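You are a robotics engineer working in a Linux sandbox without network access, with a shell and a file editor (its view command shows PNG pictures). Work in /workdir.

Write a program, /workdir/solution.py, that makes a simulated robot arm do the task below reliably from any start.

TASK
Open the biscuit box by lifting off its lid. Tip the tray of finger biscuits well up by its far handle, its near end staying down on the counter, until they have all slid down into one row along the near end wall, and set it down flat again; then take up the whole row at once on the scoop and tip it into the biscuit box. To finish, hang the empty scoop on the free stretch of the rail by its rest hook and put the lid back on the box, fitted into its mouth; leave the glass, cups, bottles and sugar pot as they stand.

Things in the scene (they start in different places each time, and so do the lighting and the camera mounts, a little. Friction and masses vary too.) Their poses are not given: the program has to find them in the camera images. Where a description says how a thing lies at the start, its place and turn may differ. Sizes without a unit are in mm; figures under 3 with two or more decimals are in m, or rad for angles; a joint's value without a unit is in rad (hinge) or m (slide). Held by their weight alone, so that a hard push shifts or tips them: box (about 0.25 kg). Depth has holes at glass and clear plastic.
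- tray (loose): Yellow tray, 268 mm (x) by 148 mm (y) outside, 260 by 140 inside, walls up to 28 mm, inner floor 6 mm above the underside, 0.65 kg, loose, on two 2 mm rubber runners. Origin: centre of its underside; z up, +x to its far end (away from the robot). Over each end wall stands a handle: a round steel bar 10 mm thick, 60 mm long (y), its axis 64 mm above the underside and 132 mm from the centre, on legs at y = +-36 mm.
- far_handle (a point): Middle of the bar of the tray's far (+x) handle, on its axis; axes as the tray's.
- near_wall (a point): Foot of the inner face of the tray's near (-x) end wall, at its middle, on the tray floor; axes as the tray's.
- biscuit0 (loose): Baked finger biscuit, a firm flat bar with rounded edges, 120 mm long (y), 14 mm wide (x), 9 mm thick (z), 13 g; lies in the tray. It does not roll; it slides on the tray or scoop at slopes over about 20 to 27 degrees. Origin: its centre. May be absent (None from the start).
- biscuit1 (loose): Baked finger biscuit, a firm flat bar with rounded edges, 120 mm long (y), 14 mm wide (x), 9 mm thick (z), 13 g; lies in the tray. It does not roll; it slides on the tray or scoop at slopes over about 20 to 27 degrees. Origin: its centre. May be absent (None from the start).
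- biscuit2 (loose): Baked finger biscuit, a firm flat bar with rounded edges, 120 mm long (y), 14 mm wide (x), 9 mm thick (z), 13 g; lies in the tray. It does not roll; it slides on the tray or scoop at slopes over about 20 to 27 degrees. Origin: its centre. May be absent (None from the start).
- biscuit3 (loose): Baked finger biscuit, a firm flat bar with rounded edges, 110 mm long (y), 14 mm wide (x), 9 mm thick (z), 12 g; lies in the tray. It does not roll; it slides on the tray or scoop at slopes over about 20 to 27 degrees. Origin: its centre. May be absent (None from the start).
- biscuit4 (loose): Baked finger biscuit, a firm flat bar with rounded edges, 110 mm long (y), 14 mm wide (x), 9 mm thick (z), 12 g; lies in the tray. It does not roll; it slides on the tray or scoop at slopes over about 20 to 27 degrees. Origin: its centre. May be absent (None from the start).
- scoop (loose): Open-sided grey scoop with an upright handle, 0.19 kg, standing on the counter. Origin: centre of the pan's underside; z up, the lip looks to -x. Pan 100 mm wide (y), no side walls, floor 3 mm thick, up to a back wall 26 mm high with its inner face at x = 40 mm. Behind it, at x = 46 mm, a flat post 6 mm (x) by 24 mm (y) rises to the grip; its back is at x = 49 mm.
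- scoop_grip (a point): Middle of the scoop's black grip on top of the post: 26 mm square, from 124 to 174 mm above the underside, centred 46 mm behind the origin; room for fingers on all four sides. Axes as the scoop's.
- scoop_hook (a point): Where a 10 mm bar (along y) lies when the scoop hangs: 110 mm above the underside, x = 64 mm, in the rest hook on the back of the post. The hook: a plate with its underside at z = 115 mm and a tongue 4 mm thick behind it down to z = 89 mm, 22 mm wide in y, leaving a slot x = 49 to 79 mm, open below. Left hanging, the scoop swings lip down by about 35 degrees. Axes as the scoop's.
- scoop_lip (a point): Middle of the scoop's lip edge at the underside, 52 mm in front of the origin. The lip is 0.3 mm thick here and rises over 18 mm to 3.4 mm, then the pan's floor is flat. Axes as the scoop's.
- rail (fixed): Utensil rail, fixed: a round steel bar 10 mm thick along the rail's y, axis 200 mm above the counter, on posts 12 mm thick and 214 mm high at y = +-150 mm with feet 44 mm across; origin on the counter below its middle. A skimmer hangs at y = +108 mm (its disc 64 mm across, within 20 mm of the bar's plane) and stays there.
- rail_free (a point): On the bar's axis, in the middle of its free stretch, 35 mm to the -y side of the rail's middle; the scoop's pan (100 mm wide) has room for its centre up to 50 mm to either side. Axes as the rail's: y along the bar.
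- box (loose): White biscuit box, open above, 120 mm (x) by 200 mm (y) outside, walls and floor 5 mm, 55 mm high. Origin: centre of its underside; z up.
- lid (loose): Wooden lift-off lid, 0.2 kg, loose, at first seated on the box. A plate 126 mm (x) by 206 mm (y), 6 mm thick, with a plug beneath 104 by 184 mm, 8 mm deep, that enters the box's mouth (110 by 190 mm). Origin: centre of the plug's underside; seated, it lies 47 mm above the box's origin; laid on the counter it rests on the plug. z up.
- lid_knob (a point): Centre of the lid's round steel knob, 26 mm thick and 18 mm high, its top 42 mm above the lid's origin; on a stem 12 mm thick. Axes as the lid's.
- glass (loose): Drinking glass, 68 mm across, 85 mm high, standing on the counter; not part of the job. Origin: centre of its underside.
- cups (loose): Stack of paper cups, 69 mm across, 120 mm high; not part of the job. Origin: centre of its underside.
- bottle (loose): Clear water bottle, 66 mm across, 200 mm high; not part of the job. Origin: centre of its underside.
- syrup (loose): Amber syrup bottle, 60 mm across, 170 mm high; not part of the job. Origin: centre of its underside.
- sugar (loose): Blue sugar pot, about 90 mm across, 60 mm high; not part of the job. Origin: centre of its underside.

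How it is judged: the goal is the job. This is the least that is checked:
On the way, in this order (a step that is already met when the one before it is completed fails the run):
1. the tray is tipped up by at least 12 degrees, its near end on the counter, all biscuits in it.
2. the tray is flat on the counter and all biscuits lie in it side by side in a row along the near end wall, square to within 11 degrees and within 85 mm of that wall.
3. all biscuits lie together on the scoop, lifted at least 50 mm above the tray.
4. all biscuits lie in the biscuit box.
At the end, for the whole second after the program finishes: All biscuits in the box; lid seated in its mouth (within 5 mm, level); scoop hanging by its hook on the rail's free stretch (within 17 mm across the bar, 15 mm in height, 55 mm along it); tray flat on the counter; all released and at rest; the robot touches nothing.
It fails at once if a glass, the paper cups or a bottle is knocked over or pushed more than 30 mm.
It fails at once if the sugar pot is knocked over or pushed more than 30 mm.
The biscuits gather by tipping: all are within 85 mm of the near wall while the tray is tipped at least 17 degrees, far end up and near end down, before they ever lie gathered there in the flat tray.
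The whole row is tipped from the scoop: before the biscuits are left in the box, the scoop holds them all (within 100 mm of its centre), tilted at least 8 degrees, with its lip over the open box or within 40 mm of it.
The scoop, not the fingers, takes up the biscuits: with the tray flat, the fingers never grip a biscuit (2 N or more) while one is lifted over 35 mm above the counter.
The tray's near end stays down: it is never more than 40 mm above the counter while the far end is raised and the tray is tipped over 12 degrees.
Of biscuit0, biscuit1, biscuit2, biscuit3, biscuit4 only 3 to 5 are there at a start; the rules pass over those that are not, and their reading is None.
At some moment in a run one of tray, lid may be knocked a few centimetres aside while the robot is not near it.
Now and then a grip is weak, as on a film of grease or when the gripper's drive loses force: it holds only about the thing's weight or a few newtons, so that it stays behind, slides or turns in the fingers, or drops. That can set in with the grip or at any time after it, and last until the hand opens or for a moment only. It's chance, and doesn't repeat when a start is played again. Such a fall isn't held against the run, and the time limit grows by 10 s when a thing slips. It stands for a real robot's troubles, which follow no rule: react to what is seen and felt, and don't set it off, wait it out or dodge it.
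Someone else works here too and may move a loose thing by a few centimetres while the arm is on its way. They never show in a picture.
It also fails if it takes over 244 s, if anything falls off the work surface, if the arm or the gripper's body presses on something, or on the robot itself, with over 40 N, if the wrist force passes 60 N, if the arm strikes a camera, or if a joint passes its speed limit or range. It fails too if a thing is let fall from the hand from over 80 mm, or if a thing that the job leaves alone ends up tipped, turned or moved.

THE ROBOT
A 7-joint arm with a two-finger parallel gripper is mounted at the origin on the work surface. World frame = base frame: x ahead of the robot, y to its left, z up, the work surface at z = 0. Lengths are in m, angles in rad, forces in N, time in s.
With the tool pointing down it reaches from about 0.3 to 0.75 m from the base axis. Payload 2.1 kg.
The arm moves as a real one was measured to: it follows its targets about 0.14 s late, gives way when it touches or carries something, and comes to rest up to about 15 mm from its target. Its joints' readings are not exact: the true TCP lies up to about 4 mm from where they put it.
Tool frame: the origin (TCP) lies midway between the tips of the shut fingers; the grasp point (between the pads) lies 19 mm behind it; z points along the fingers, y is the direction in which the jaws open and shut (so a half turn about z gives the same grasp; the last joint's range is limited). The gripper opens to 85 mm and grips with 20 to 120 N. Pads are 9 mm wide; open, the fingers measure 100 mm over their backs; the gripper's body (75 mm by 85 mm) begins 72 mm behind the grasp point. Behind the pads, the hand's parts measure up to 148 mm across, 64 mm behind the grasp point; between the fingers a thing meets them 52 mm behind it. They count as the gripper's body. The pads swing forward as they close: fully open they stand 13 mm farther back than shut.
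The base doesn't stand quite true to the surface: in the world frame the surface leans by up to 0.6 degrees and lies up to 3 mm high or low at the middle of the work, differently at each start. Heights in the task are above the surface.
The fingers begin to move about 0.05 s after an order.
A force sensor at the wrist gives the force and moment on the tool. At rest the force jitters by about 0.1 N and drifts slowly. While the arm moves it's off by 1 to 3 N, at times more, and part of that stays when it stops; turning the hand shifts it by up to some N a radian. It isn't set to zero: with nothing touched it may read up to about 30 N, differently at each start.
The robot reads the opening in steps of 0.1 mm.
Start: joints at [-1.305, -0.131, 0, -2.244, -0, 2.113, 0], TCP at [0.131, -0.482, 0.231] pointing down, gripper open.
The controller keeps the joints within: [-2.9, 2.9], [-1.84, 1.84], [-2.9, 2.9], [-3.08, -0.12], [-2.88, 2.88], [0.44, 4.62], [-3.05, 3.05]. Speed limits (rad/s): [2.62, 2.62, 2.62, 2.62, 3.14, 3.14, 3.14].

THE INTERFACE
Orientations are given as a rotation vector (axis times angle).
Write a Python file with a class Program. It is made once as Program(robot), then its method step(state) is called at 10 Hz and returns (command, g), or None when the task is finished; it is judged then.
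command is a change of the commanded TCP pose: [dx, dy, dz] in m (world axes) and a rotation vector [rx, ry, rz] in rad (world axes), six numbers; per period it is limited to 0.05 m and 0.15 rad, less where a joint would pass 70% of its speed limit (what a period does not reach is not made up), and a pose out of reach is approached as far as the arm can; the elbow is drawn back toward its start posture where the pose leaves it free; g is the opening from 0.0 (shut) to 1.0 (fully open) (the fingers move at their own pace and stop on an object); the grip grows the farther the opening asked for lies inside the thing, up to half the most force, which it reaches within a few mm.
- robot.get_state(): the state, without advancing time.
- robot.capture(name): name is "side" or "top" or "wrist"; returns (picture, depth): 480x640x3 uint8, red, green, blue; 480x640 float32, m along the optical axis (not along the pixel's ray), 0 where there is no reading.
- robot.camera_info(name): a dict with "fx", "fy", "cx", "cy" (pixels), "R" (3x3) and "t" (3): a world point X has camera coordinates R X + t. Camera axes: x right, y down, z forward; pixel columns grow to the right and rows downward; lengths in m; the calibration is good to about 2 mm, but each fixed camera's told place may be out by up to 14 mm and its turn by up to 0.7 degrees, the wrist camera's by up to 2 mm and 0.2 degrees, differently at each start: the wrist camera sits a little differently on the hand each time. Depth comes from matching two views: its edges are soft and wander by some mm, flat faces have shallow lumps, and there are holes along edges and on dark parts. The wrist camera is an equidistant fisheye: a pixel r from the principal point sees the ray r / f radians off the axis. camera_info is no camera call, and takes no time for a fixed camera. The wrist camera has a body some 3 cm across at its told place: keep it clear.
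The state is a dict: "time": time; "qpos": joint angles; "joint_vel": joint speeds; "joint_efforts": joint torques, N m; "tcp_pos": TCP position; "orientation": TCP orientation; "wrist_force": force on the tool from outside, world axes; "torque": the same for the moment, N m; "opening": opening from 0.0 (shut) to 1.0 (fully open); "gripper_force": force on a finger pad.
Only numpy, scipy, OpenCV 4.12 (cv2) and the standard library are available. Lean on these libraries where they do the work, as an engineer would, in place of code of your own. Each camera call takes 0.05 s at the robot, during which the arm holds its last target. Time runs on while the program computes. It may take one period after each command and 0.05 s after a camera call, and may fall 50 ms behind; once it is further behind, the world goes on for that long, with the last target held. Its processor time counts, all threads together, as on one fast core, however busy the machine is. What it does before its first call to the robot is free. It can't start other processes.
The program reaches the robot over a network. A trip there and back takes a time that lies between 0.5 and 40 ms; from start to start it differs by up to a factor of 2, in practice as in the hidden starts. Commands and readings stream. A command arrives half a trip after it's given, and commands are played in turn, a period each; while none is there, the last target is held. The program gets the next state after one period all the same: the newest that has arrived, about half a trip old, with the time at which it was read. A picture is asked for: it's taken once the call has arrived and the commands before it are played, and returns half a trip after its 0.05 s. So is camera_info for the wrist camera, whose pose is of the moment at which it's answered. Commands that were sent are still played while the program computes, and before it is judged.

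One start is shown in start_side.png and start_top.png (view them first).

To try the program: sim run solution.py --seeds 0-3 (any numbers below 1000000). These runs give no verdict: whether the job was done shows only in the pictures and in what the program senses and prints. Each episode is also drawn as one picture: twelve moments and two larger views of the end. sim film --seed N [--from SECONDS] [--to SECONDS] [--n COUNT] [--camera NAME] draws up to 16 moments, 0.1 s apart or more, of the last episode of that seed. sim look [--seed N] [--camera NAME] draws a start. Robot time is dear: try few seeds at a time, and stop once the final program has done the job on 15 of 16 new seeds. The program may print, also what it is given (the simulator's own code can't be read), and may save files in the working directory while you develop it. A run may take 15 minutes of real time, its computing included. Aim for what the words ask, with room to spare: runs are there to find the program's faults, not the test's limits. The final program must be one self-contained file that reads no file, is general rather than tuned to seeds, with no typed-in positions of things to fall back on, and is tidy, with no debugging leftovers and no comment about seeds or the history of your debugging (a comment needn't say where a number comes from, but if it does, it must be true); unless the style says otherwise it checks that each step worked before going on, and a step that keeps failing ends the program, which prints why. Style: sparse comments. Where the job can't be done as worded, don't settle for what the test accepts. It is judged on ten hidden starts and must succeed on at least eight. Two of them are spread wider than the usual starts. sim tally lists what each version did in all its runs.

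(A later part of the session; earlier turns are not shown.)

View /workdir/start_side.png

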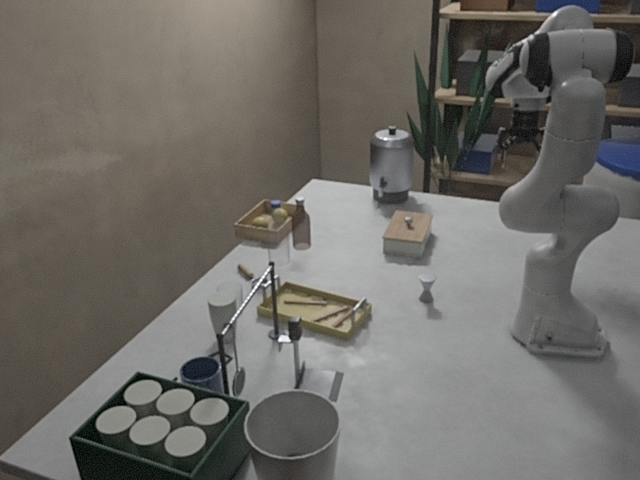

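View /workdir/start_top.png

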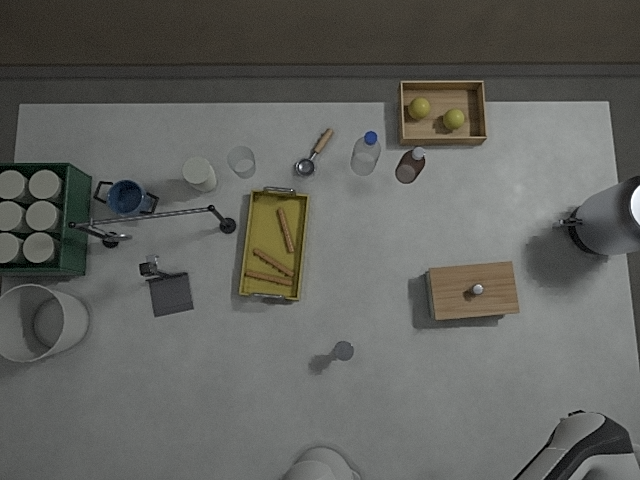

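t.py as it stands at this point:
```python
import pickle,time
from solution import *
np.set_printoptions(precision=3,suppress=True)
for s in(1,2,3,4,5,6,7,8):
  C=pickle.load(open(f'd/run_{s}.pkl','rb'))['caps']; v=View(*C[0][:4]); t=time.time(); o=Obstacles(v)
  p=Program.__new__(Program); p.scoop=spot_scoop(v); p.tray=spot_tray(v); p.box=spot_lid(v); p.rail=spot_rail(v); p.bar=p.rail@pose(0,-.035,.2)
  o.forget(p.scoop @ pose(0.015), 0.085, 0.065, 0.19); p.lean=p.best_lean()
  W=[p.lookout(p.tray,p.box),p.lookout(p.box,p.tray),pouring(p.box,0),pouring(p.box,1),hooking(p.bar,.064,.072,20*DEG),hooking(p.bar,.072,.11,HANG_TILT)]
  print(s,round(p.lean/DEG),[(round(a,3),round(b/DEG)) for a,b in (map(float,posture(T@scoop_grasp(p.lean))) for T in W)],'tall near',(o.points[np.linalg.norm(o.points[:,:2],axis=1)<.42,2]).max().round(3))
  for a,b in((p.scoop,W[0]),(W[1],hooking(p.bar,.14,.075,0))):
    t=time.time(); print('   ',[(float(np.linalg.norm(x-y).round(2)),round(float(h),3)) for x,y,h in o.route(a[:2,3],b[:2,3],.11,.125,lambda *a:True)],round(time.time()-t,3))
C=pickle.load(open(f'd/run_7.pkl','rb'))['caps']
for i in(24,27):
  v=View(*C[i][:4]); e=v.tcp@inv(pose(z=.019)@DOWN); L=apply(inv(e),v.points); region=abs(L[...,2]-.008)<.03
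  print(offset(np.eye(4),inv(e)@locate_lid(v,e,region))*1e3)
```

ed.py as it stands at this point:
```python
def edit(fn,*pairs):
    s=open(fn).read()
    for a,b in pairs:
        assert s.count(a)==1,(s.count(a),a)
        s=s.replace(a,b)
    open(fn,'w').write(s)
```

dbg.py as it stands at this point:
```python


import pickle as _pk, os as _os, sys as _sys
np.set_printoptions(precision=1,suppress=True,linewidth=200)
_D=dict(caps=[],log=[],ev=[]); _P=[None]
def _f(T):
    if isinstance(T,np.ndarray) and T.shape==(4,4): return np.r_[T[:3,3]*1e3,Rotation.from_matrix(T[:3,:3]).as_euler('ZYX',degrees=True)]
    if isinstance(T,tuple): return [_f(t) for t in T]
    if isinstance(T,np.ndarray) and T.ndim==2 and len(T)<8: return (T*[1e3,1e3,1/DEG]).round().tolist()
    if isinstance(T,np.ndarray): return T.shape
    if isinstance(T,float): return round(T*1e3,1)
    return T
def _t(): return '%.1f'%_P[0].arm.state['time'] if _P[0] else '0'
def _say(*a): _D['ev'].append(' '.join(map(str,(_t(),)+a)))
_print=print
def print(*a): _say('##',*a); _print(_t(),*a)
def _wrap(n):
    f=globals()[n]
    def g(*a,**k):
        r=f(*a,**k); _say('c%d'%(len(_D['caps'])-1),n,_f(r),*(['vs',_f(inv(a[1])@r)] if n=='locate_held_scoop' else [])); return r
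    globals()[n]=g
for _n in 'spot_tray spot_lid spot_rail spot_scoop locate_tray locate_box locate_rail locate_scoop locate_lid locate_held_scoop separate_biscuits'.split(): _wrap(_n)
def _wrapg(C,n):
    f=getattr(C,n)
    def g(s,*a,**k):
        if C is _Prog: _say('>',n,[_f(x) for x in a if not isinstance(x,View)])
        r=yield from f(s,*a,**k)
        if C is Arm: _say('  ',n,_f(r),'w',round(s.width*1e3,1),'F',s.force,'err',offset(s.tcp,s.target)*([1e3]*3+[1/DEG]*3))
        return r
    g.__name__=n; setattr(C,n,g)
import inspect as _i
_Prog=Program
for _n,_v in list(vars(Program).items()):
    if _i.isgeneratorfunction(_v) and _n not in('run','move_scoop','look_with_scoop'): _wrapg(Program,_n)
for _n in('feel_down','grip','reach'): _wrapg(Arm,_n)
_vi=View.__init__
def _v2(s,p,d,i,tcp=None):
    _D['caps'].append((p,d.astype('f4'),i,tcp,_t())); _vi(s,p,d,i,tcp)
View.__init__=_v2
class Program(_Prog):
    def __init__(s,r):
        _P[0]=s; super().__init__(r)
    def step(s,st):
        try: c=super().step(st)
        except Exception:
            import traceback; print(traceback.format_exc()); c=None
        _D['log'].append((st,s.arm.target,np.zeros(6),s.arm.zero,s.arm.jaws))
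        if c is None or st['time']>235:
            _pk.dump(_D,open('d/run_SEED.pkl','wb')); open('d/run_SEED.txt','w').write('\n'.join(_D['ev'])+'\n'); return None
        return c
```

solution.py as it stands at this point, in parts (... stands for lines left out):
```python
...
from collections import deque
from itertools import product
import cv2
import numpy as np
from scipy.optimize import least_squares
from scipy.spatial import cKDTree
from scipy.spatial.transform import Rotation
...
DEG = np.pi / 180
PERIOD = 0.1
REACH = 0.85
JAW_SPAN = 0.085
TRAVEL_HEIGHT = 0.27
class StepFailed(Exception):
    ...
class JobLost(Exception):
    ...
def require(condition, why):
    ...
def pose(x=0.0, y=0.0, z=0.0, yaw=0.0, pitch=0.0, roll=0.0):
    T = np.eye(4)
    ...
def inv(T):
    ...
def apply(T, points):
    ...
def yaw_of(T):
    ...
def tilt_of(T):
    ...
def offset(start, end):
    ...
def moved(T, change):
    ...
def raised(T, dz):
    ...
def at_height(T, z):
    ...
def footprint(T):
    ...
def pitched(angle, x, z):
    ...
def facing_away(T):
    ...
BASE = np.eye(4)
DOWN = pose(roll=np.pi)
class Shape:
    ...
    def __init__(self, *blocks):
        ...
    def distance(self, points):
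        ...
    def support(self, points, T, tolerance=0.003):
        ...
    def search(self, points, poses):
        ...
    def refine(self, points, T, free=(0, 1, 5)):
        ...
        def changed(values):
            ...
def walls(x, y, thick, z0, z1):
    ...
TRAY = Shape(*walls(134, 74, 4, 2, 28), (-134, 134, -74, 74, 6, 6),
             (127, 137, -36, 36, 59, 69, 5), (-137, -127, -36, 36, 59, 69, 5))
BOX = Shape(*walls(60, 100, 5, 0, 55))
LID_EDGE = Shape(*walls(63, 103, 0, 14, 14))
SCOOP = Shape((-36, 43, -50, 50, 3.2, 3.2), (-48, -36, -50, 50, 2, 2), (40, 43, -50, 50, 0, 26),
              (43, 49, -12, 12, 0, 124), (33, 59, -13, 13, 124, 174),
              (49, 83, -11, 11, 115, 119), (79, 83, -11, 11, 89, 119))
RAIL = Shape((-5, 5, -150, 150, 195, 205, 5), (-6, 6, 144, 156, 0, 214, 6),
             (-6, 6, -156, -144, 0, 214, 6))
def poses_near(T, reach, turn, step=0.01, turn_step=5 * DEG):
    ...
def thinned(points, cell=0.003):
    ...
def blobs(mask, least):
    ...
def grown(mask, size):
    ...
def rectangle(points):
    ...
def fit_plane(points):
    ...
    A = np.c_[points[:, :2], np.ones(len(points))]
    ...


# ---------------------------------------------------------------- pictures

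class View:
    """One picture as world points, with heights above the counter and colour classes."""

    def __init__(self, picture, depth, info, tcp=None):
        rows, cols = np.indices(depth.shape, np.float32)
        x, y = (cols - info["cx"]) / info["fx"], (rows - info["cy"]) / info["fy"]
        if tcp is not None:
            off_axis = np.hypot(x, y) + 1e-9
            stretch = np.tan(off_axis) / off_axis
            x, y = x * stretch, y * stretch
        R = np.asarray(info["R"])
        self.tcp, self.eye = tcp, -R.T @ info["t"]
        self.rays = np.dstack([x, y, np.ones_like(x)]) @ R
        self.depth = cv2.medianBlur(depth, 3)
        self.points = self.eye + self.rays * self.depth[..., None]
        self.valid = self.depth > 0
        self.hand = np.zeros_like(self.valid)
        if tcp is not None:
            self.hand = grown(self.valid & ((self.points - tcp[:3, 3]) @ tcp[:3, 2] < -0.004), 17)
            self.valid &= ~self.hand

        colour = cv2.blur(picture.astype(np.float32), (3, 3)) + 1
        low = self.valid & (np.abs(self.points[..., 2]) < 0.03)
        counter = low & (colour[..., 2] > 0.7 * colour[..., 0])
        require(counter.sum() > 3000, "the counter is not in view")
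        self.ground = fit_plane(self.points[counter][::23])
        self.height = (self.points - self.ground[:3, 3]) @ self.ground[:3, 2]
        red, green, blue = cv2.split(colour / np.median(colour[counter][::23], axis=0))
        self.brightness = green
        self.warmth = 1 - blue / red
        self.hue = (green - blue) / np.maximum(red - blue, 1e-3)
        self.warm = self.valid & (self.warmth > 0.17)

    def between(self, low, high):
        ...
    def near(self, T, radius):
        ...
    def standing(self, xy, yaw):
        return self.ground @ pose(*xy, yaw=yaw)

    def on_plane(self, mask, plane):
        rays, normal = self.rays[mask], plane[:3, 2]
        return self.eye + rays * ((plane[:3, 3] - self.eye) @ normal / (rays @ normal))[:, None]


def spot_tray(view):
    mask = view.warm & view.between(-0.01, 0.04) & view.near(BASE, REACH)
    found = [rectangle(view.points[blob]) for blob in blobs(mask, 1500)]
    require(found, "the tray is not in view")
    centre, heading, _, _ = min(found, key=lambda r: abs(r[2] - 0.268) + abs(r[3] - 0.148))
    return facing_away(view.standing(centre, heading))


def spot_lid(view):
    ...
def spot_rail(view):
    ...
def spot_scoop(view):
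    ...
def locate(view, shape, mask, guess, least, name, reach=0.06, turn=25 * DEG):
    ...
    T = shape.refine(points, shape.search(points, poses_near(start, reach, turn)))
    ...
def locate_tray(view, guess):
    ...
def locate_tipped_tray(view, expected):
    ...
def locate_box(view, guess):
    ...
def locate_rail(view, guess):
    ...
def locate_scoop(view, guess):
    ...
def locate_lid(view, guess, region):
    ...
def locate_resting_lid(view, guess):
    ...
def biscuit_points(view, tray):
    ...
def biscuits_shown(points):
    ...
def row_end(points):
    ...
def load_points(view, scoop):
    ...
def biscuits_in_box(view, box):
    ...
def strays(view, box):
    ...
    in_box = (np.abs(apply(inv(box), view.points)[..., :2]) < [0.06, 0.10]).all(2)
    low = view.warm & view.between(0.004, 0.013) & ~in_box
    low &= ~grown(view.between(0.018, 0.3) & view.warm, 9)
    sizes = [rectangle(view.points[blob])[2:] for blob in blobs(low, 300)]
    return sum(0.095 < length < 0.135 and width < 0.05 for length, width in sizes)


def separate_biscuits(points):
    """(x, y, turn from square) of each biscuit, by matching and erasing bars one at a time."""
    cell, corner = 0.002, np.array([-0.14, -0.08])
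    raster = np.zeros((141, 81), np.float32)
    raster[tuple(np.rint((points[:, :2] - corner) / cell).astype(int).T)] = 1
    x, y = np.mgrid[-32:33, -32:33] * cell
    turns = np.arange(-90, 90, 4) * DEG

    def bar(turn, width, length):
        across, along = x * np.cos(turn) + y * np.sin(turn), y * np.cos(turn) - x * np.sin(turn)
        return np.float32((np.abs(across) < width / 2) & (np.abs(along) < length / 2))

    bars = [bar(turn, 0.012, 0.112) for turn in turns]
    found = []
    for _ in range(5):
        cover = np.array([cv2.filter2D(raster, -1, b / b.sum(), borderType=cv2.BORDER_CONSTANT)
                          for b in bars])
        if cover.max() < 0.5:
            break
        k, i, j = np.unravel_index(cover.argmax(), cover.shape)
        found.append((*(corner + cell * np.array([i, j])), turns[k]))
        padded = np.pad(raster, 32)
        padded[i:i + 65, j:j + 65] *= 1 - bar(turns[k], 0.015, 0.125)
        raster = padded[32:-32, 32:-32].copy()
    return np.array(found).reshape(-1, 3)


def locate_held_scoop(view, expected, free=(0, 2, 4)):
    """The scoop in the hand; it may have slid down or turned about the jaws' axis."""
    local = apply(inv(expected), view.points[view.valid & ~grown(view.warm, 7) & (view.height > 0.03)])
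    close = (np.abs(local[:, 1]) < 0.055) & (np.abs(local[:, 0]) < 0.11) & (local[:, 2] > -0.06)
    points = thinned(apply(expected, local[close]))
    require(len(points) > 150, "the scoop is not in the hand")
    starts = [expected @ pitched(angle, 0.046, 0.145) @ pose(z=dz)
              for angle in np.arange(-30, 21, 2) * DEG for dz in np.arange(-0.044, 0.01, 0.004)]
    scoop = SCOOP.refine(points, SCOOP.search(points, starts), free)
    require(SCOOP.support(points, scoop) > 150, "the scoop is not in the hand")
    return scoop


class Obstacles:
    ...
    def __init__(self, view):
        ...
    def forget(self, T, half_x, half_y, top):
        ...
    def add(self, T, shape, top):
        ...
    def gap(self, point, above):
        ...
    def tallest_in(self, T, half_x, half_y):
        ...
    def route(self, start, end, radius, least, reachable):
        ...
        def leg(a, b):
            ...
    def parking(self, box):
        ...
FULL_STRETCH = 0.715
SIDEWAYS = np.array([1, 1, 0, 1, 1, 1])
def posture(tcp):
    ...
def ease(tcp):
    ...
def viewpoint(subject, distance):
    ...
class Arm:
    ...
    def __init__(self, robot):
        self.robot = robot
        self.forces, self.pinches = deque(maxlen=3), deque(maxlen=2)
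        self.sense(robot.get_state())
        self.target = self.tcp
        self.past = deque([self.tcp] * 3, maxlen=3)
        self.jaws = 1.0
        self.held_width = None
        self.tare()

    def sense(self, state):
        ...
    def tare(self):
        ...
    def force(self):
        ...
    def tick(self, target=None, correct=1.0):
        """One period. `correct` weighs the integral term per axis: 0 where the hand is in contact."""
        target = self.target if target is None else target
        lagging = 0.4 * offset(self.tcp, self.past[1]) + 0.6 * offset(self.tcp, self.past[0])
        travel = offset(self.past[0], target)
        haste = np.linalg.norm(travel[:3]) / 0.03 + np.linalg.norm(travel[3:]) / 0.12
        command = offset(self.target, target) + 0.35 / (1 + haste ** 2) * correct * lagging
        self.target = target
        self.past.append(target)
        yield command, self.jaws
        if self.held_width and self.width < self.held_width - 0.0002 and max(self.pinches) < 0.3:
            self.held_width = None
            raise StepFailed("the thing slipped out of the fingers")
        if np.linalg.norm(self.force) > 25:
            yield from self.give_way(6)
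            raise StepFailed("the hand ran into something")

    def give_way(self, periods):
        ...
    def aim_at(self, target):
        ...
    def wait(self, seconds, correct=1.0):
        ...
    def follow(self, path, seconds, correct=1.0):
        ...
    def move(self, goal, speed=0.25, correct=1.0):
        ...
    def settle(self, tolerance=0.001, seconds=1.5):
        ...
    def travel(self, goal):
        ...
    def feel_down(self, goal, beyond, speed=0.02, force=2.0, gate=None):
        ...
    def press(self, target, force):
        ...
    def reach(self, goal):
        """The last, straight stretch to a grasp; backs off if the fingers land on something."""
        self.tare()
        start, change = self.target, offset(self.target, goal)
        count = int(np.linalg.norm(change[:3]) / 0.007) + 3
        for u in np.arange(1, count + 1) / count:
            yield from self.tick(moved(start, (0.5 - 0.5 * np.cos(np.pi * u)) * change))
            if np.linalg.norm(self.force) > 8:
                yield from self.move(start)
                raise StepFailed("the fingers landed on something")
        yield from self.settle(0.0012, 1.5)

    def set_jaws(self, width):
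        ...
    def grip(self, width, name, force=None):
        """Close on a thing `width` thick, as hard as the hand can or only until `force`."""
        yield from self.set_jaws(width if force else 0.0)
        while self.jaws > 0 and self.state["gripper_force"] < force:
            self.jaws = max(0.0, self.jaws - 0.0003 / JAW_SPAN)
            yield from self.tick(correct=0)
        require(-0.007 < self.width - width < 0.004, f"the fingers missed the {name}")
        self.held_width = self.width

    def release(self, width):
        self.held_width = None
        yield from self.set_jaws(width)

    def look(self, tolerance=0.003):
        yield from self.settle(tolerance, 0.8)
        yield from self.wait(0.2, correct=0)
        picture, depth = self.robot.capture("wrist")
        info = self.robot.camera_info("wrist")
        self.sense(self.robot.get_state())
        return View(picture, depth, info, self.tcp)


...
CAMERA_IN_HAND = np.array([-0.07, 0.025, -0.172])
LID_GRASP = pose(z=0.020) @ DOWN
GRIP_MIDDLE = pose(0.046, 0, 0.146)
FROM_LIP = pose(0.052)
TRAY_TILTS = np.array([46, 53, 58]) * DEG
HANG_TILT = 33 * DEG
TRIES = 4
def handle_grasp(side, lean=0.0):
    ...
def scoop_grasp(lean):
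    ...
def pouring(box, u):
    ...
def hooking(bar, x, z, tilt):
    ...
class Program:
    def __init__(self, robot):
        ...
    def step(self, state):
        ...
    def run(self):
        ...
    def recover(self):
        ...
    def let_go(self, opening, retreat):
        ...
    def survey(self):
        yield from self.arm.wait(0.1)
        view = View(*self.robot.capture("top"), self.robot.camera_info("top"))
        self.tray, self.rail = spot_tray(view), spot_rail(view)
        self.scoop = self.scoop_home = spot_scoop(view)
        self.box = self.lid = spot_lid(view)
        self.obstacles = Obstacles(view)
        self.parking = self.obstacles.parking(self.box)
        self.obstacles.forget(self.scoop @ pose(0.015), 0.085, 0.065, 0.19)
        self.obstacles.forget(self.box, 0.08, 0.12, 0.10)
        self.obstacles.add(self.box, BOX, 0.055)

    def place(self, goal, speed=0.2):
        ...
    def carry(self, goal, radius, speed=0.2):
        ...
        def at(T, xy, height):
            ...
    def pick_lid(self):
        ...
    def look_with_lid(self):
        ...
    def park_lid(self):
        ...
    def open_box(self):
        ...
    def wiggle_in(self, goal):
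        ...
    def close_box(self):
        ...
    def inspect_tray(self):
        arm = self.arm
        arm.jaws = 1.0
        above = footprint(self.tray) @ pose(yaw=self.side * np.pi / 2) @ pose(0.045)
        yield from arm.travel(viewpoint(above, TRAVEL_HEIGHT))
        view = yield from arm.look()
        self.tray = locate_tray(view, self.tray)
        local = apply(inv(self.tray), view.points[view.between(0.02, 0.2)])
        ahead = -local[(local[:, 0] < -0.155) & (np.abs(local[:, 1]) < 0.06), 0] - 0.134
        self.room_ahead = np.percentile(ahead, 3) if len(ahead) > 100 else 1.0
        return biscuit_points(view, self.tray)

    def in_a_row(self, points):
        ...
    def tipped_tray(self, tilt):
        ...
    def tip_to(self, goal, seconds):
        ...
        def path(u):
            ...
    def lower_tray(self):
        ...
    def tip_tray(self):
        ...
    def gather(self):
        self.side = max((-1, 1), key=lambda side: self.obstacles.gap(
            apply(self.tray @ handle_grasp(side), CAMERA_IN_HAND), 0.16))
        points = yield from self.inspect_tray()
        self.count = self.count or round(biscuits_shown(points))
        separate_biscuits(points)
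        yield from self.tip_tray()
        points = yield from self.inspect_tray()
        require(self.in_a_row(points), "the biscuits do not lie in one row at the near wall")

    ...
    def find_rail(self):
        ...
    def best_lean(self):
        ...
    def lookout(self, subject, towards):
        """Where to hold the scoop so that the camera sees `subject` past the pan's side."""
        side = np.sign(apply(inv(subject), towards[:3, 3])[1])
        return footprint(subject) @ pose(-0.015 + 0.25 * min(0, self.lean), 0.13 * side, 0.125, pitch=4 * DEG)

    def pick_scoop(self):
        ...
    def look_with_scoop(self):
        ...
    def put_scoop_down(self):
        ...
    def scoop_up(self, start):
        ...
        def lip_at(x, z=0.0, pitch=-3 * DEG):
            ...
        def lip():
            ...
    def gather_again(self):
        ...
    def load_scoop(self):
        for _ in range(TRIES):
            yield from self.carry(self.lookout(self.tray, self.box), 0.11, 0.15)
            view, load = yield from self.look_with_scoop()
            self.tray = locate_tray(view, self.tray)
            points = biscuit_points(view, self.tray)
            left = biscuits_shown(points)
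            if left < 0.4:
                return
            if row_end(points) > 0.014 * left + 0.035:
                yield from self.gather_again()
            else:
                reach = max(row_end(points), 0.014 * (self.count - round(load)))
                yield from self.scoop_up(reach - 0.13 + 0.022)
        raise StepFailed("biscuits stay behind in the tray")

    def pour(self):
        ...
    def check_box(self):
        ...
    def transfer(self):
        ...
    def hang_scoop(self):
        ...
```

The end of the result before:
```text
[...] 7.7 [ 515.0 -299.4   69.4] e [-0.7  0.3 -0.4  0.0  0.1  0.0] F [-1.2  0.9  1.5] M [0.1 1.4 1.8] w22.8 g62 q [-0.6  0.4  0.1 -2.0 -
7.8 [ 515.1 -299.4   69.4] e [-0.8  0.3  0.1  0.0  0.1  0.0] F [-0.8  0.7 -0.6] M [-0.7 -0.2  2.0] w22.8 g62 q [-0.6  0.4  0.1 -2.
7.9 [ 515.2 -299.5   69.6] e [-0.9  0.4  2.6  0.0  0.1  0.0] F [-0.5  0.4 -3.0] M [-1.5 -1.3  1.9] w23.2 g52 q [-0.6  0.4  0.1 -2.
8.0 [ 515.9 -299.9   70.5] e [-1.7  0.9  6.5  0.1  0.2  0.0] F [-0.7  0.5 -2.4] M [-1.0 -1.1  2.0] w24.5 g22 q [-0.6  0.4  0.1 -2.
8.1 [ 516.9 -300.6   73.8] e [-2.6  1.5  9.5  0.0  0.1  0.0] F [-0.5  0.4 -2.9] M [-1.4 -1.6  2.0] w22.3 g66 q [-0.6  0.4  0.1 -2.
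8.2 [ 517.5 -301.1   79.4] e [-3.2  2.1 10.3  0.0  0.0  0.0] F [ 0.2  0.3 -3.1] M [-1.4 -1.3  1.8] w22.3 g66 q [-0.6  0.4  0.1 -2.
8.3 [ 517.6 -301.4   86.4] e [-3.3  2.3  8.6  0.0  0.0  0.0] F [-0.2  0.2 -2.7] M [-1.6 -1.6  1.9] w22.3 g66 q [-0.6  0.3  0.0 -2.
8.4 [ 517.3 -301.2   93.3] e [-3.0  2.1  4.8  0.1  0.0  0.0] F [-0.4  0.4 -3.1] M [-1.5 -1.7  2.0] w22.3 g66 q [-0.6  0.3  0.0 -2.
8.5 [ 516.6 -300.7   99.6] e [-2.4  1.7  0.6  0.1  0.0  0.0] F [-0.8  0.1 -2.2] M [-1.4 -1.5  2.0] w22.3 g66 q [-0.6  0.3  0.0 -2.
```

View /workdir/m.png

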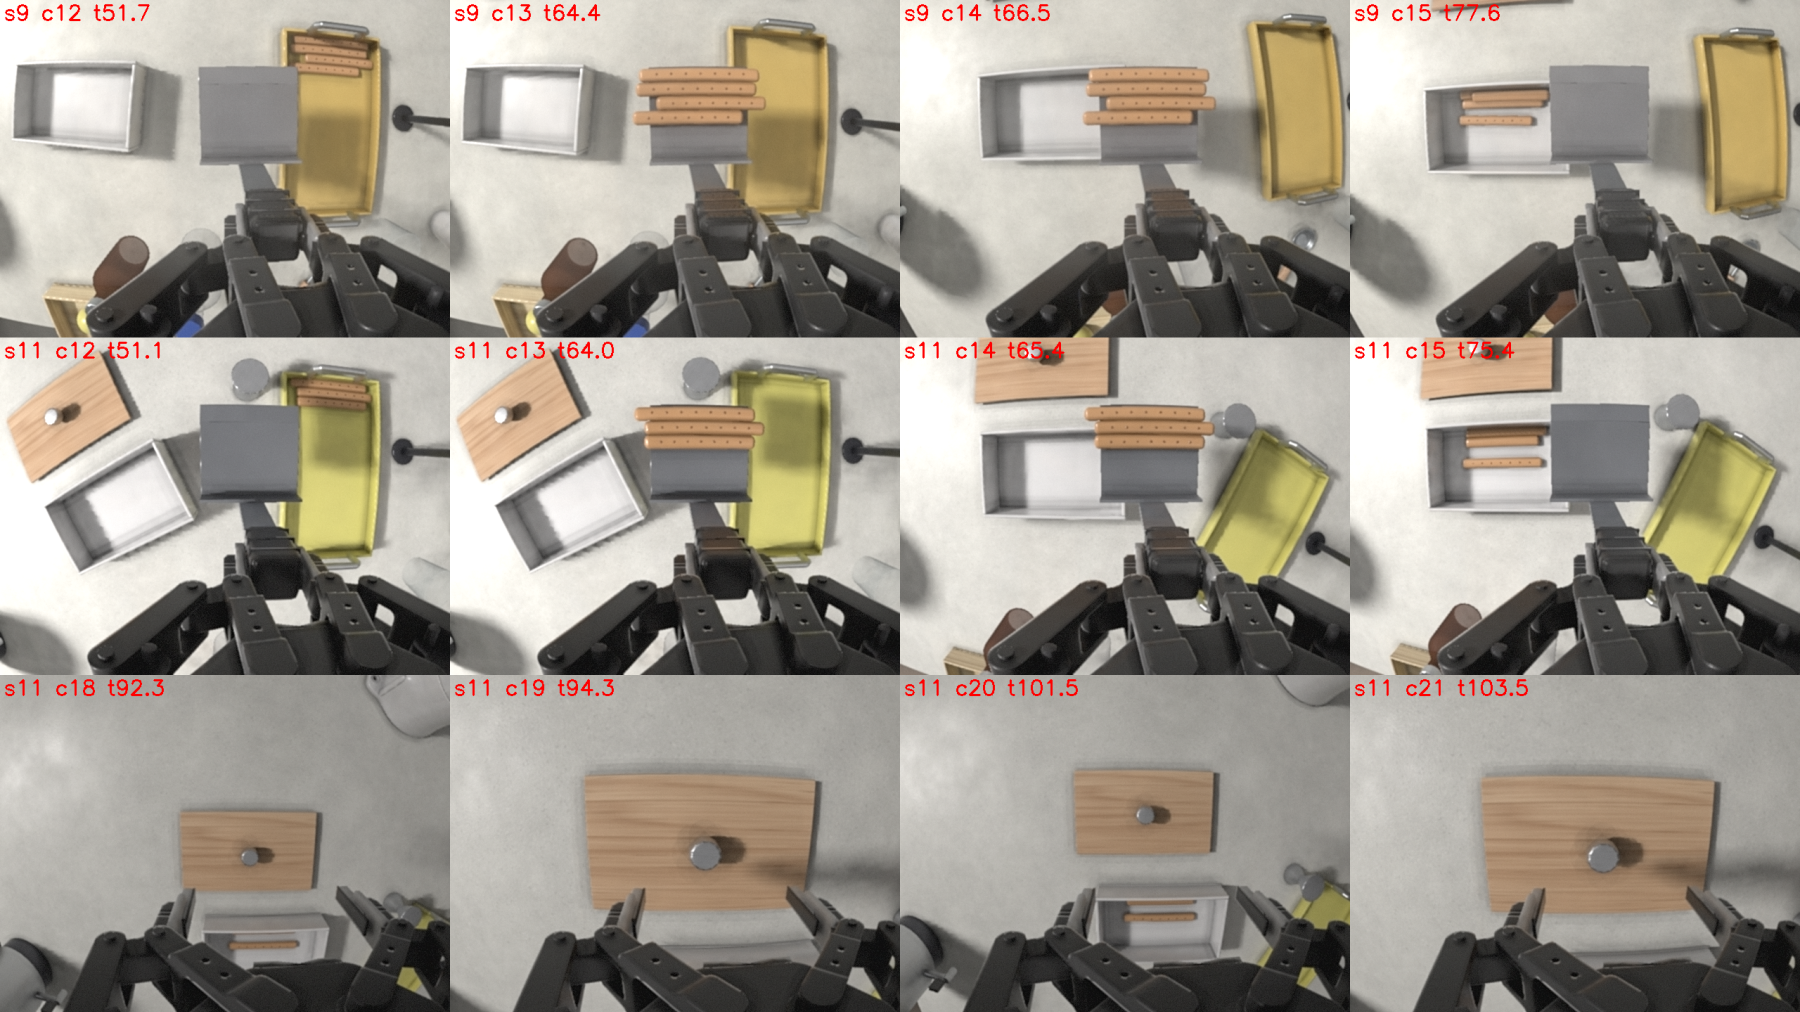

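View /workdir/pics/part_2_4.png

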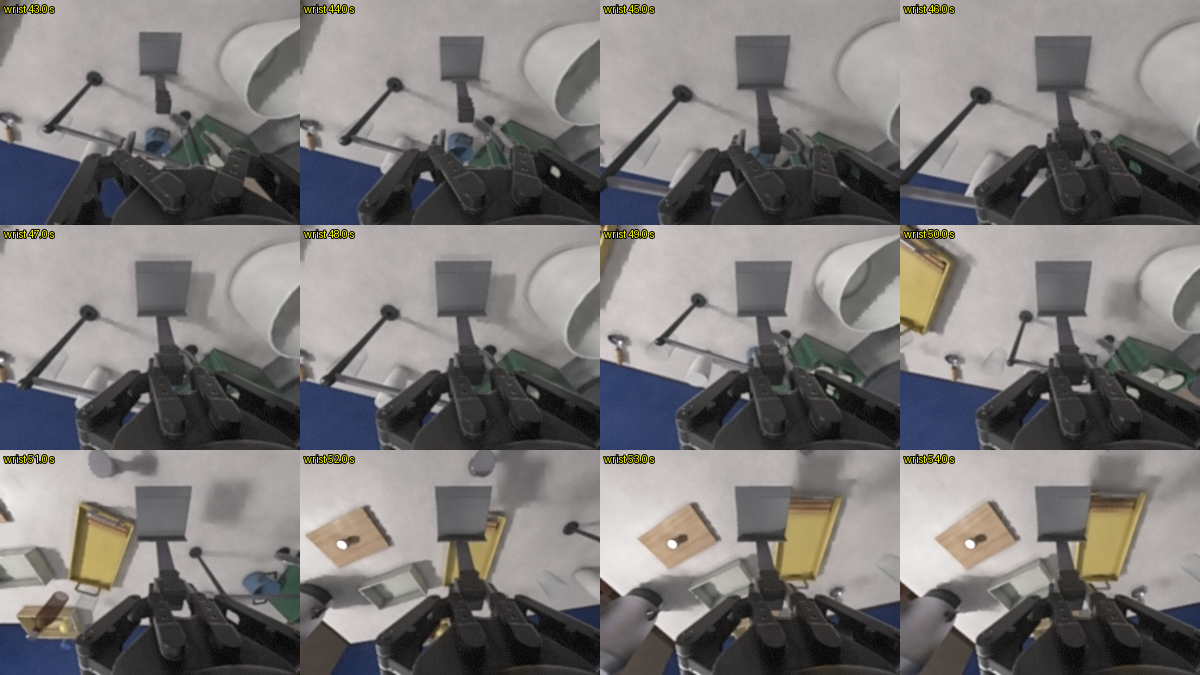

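```bash
cd /workdir; cat > t.py <<'E'
import pickle,time
from solution import *
np.set_printoptions(precision=2,suppress=True,linewidth=200)
out=[]
for s in(1,2,3,5,6,7,8,9,10,11):
  C=pickle.load(open(f'd/run_{s}.pkl','rb'))['caps']; row=[]
  for i in (1,2):
    v=View(*C[i][:4]); L=apply(inv(v.tcp),v.points[(v.depth>0)&(v.depth<.2)])*1e3
    L=L[(L[:,2]>-50)&(L[:,2]<0)&(abs(L[:,0])<20)]
    r=[]
    for sg in(-1,1):
      m=L[(L[:,1]*sg>43.5)&(L[:,1]*sg<47)&(L[:,2]>-40)&(L[:,2]<-20)]; r.append(np.median(m[:,0]))
    m=L[(L[:,2]>-40)&(L[:,2]<-20)]; row+=r+[np.median(m[(m[:,1]<-35)&(m[:,0]>-1)&(m[:,0]<3),1])]
  print(s,np.array(row))
  if s in(1,9,11):
    im=np.zeros((500,900,3),'u1')
    for p in L: im[int(150+p[0]*7),np.clip(int(450+p[1]*7),0,899)]=(255,255,255) if -40<p[2]<-20 else (0,0,120); im[np.clip(int(500+p[2]*4),0,499),np.clip(int(450+p[1]*7),0,899)]=(0,255,0)
    cv2.line(im,(0,150),(900,150),(255,0,0)); out.append(im)
cv2.imwrite('m.png',np.vstack(out))
E
python3 t.py
```

View /workdir/m.png

```text
1 [ -4.33  -2.97 -41.17  -4.38  -2.81 -41.34]
2 [ -2.72  -2.88 -42.84  -2.53  -2.63 -42.96]
3 [ -4.26  -4.16 -42.76  -4.53  -4.29 -42.58]
5 [ -5.66  -6.07 -42.86  -5.67  -6.03 -42.89]
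6 [ -3.34  -3.91 -43.59  -3.11  -4.13 -43.62]
7 [ -4.33  -3.88 -42.27  -4.13  -3.79 -42.25]
8 [ -3.71  -3.5  -42.14  -3.83  -3.56 -42.09]
9 [ -3.7   -4.47 -43.54  -2.76  -4.32 -43.6 ]
10 [ -3.26  -2.57 -41.29  -3.46  -2.61 -41.32]
11 [ -2.3   -3.07 -43.29  -2.36  -3.16 -43.25]
```

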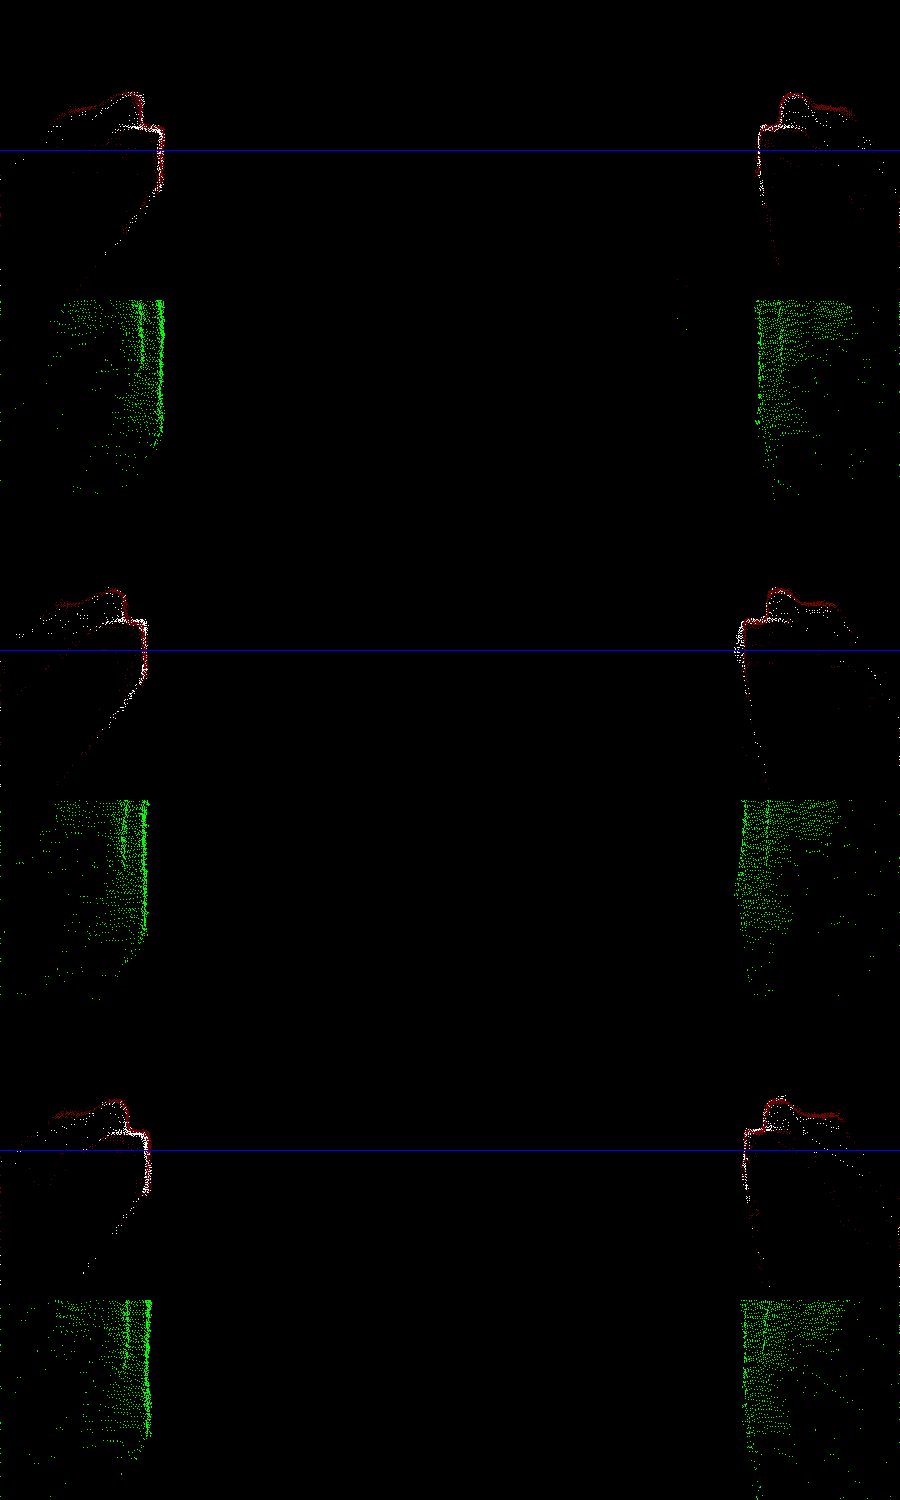

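```bash
cd /workdir; python3 - <<'E'
from ed import edit
edit('p1.py',
("def __init__(self, picture, depth, info, tcp=None):","def __init__(self, picture, depth, info, tcp=None, eye_error=0.0):"),
('-R.T @ info["t"]','-R.T @ info["t"] - eye_error'),
("def spot_tray(",'''def mounting_error(view):
    """How far the open pads appear from where they are, in the hand's axes."""
    local = apply(inv(view.tcp), view.points[view.hand & (view.depth > 0)])
    local = local[(np.abs(local - [0, 0, -0.03]) < [0.012, 0.06, 0.01]).all(1)]
    edges, faces = [], []
    for side in (-1, 1):
        x, outward = local[:, 0], side * local[:, 1]
        face = outward[(outward > 0.035) & (np.abs(x) < 0.002)]
        require(len(face) > 10, "the open fingers are not in view")
        face = np.percentile(face, 30)
        edge = x[(outward > face + 0.0007) & (outward < face + 0.0025)]
        require(len(edge) > 10, "the open fingers are not in view")
        edges.append(np.percentile(edge, 30))
        faces.append(side * face)
    return np.clip([np.mean(edges) + 0.0045, np.mean(faces), 0], -0.0025, 0.0025)


def spot_tray('''))
edit('p2.py',
("        self.held_width = None\n        self.tare()\n","        self.held_width = None\n        self.eye_error = np.zeros(3)\n        self.tare()\n"),
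("View(picture, depth, info, self.tcp)","View(picture, depth, info, self.tcp, self.tcp[:3, :3] @ self.eye_error)"),
("        yield from self.settle(0.0012, 1.5)\n","""        for _ in range(25):
            yield from self.tick()
            error = offset(self.tcp, goal)[:3]
            moving = np.abs(self.state["joint_vel"]).max() > 0.015
            if not moving and np.linalg.norm(error) < 0.0025 and abs(error @ goal[:3, 0]) < 0.001:
                break
"""),
("""        yield from self.set_jaws(width if force else 0.0)
""","""        yield from self.set_jaws(width)
        if not force:
            yield from self.set_jaws(0.0)
"""),
("while self.jaws > 0 and self.state","while force and self.jaws > 0 and self.state"),
)
edit('p3.py',
("""        return footprint(subject) @ pose(-0.015 + 0.25 * min(0, self.lean), 0.13 * side, 0.125, pitch=4 * DEG)
""","""        pitch = np.clip(-self.lean, 4 * DEG, 14 * DEG)
        x = -0.015 + 0.4 * min(0, self.lean + pitch - 4 * DEG)
        return footprint(subject) @ pose(x, 0.15 * side - 0.01, 0.125, pitch=pitch)
"""),
("""            left = biscuits_shown(points)
            if left < 0.4:
                return
            if row_end(points) > 0.014 * left + 0.035:
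                yield from self.gather_again()
            else:
                reach = max(row_end(points), 0.014 * (self.count - round(load)))
                yield from self.scoop_up(reach - 0.13 + 0.022)
""","""            if biscuits_shown(points) < 0.4:
                return
            row = 0.014 * max(biscuits_shown(points), self.count - load)
            if row_end(points) > row + 0.035:
                yield from self.gather_again()
            else:
                yield from self.scoop_up(max(row, row_end(points)) - 0.13 + 0.022)
"""),
("(np.abs(local[:, 1]) < 0.06), 0]","(np.abs(local[:, 1]) < 0.08), 0]"),
("""        self.obstacles.add(self.box, BOX, 0.055)
""","""        self.obstacles.add(self.box, BOX, 0.055)
        self.arm.eye_error = mounting_error((yield from self.arm.look()))
"""),
("        separate_biscuits(points)\n",""),
)
s=open('p1.py').read(); a=s.index("def separate_biscuits"); b=s.index("def locate_held_scoop"); open('sep.py','w').write(s[a:b]); open('p1.py','w').write(s[:a]+s[b:])
edit('dbg.py',("separate_biscuits ","mounting_error "),
("def _v2(s,p,d,i,tcp=None):\n    _D['caps'].append((p,d.astype('f4'),i,tcp,_t())); _vi(s,p,d,i,tcp)","def _v2(s,p,d,i,tcp=None,e=0.):\n    _D['caps'].append((p,(np.minimum(d,3)*2e4).astype('u2'),i,tcp,_t(),e)); _vi(s,p,d,i,tcp,e)"),
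("_pk.dump(_D,open('d/run_SEED.pkl','wb')); open('d/run_SEED.txt','w').write('\\n'.join(_D['ev'])+'\\n'); return None","open('d/run_SEED.txt','w').write('\\n'.join(_D['ev'])+'\\n'); _D['caps']=_D['caps'][:40]; _pk.dump(_D,open('d/run_SEED.pkl','wb')); return None"),
("    if isinstance(T,np.ndarray): return T.shape","    if isinstance(T,np.ndarray): return T*1e3 if T.size<4 else T.shape"))
E
cat p1.py p2.py p3.py > solution.py; cat > t.py <<'E'
import pickle,time
from solution import *
np.set_printoptions(precision=2,suppress=True,linewidth=200)
for s in(1,2,3,5,6,7,8,9,10,11):
  C=pickle.load(open(f'd/run_{s}.pkl','rb'))['caps']
  print(s,*[mounting_error(View(*C[i][:4]))*1e3 for i in (1,2)])
E
python3 t.py; for s in $(seq 12 47); do sim look --seed $s --camera top; done | awk '{print $2}' > l.txt; python3 -c "
import cv2,numpy as np
I=[]
for s,f in enumerate(open('l.txt').read().split(),12):
  im=np.clip(cv2.imread(f)[110:400,30:610]*1.3,0,255).astype('u1'); cv2.putText(im,str(s),(5,280),0,1.2,(0,0,255),2); I.append(cv2.resize(im,None,fx=.85,fy=.85))
cv2.imwrite('m.png',np.vstack([np.hstack(I[i:i+4]) for i in range(0,36,4)]))"
```

View /workdir/m.png

```text
1 [1.21 1.5  0.  ] [1.28 1.49 0.  ]
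2 [ 1.86 -0.26  0.  ] [ 2.03 -0.31  0.  ]
3 [ 0.35 -0.01  0.  ] [ 0.17 -0.    0.  ]
5 [-1.1  -0.23  0.  ] [-1.19 -0.32  0.  ]
6 [ 0.51 -0.59  0.  ] [ 0.49 -0.73  0.  ]
7 [0.5 0.5 0. ] [0.62 0.56 0.  ]
8 [0.94 0.59 0.  ] [0.92 0.69 0.  ]
9 [ 0.35 -0.94  0.  ] [ 0.42 -1.16  0.  ]
10 [1.67 1.32 0.  ] [1.61 1.33 0.  ]
11 [ 1.85 -0.7   0.  ] [ 1.9  -0.57  0.  ]
```

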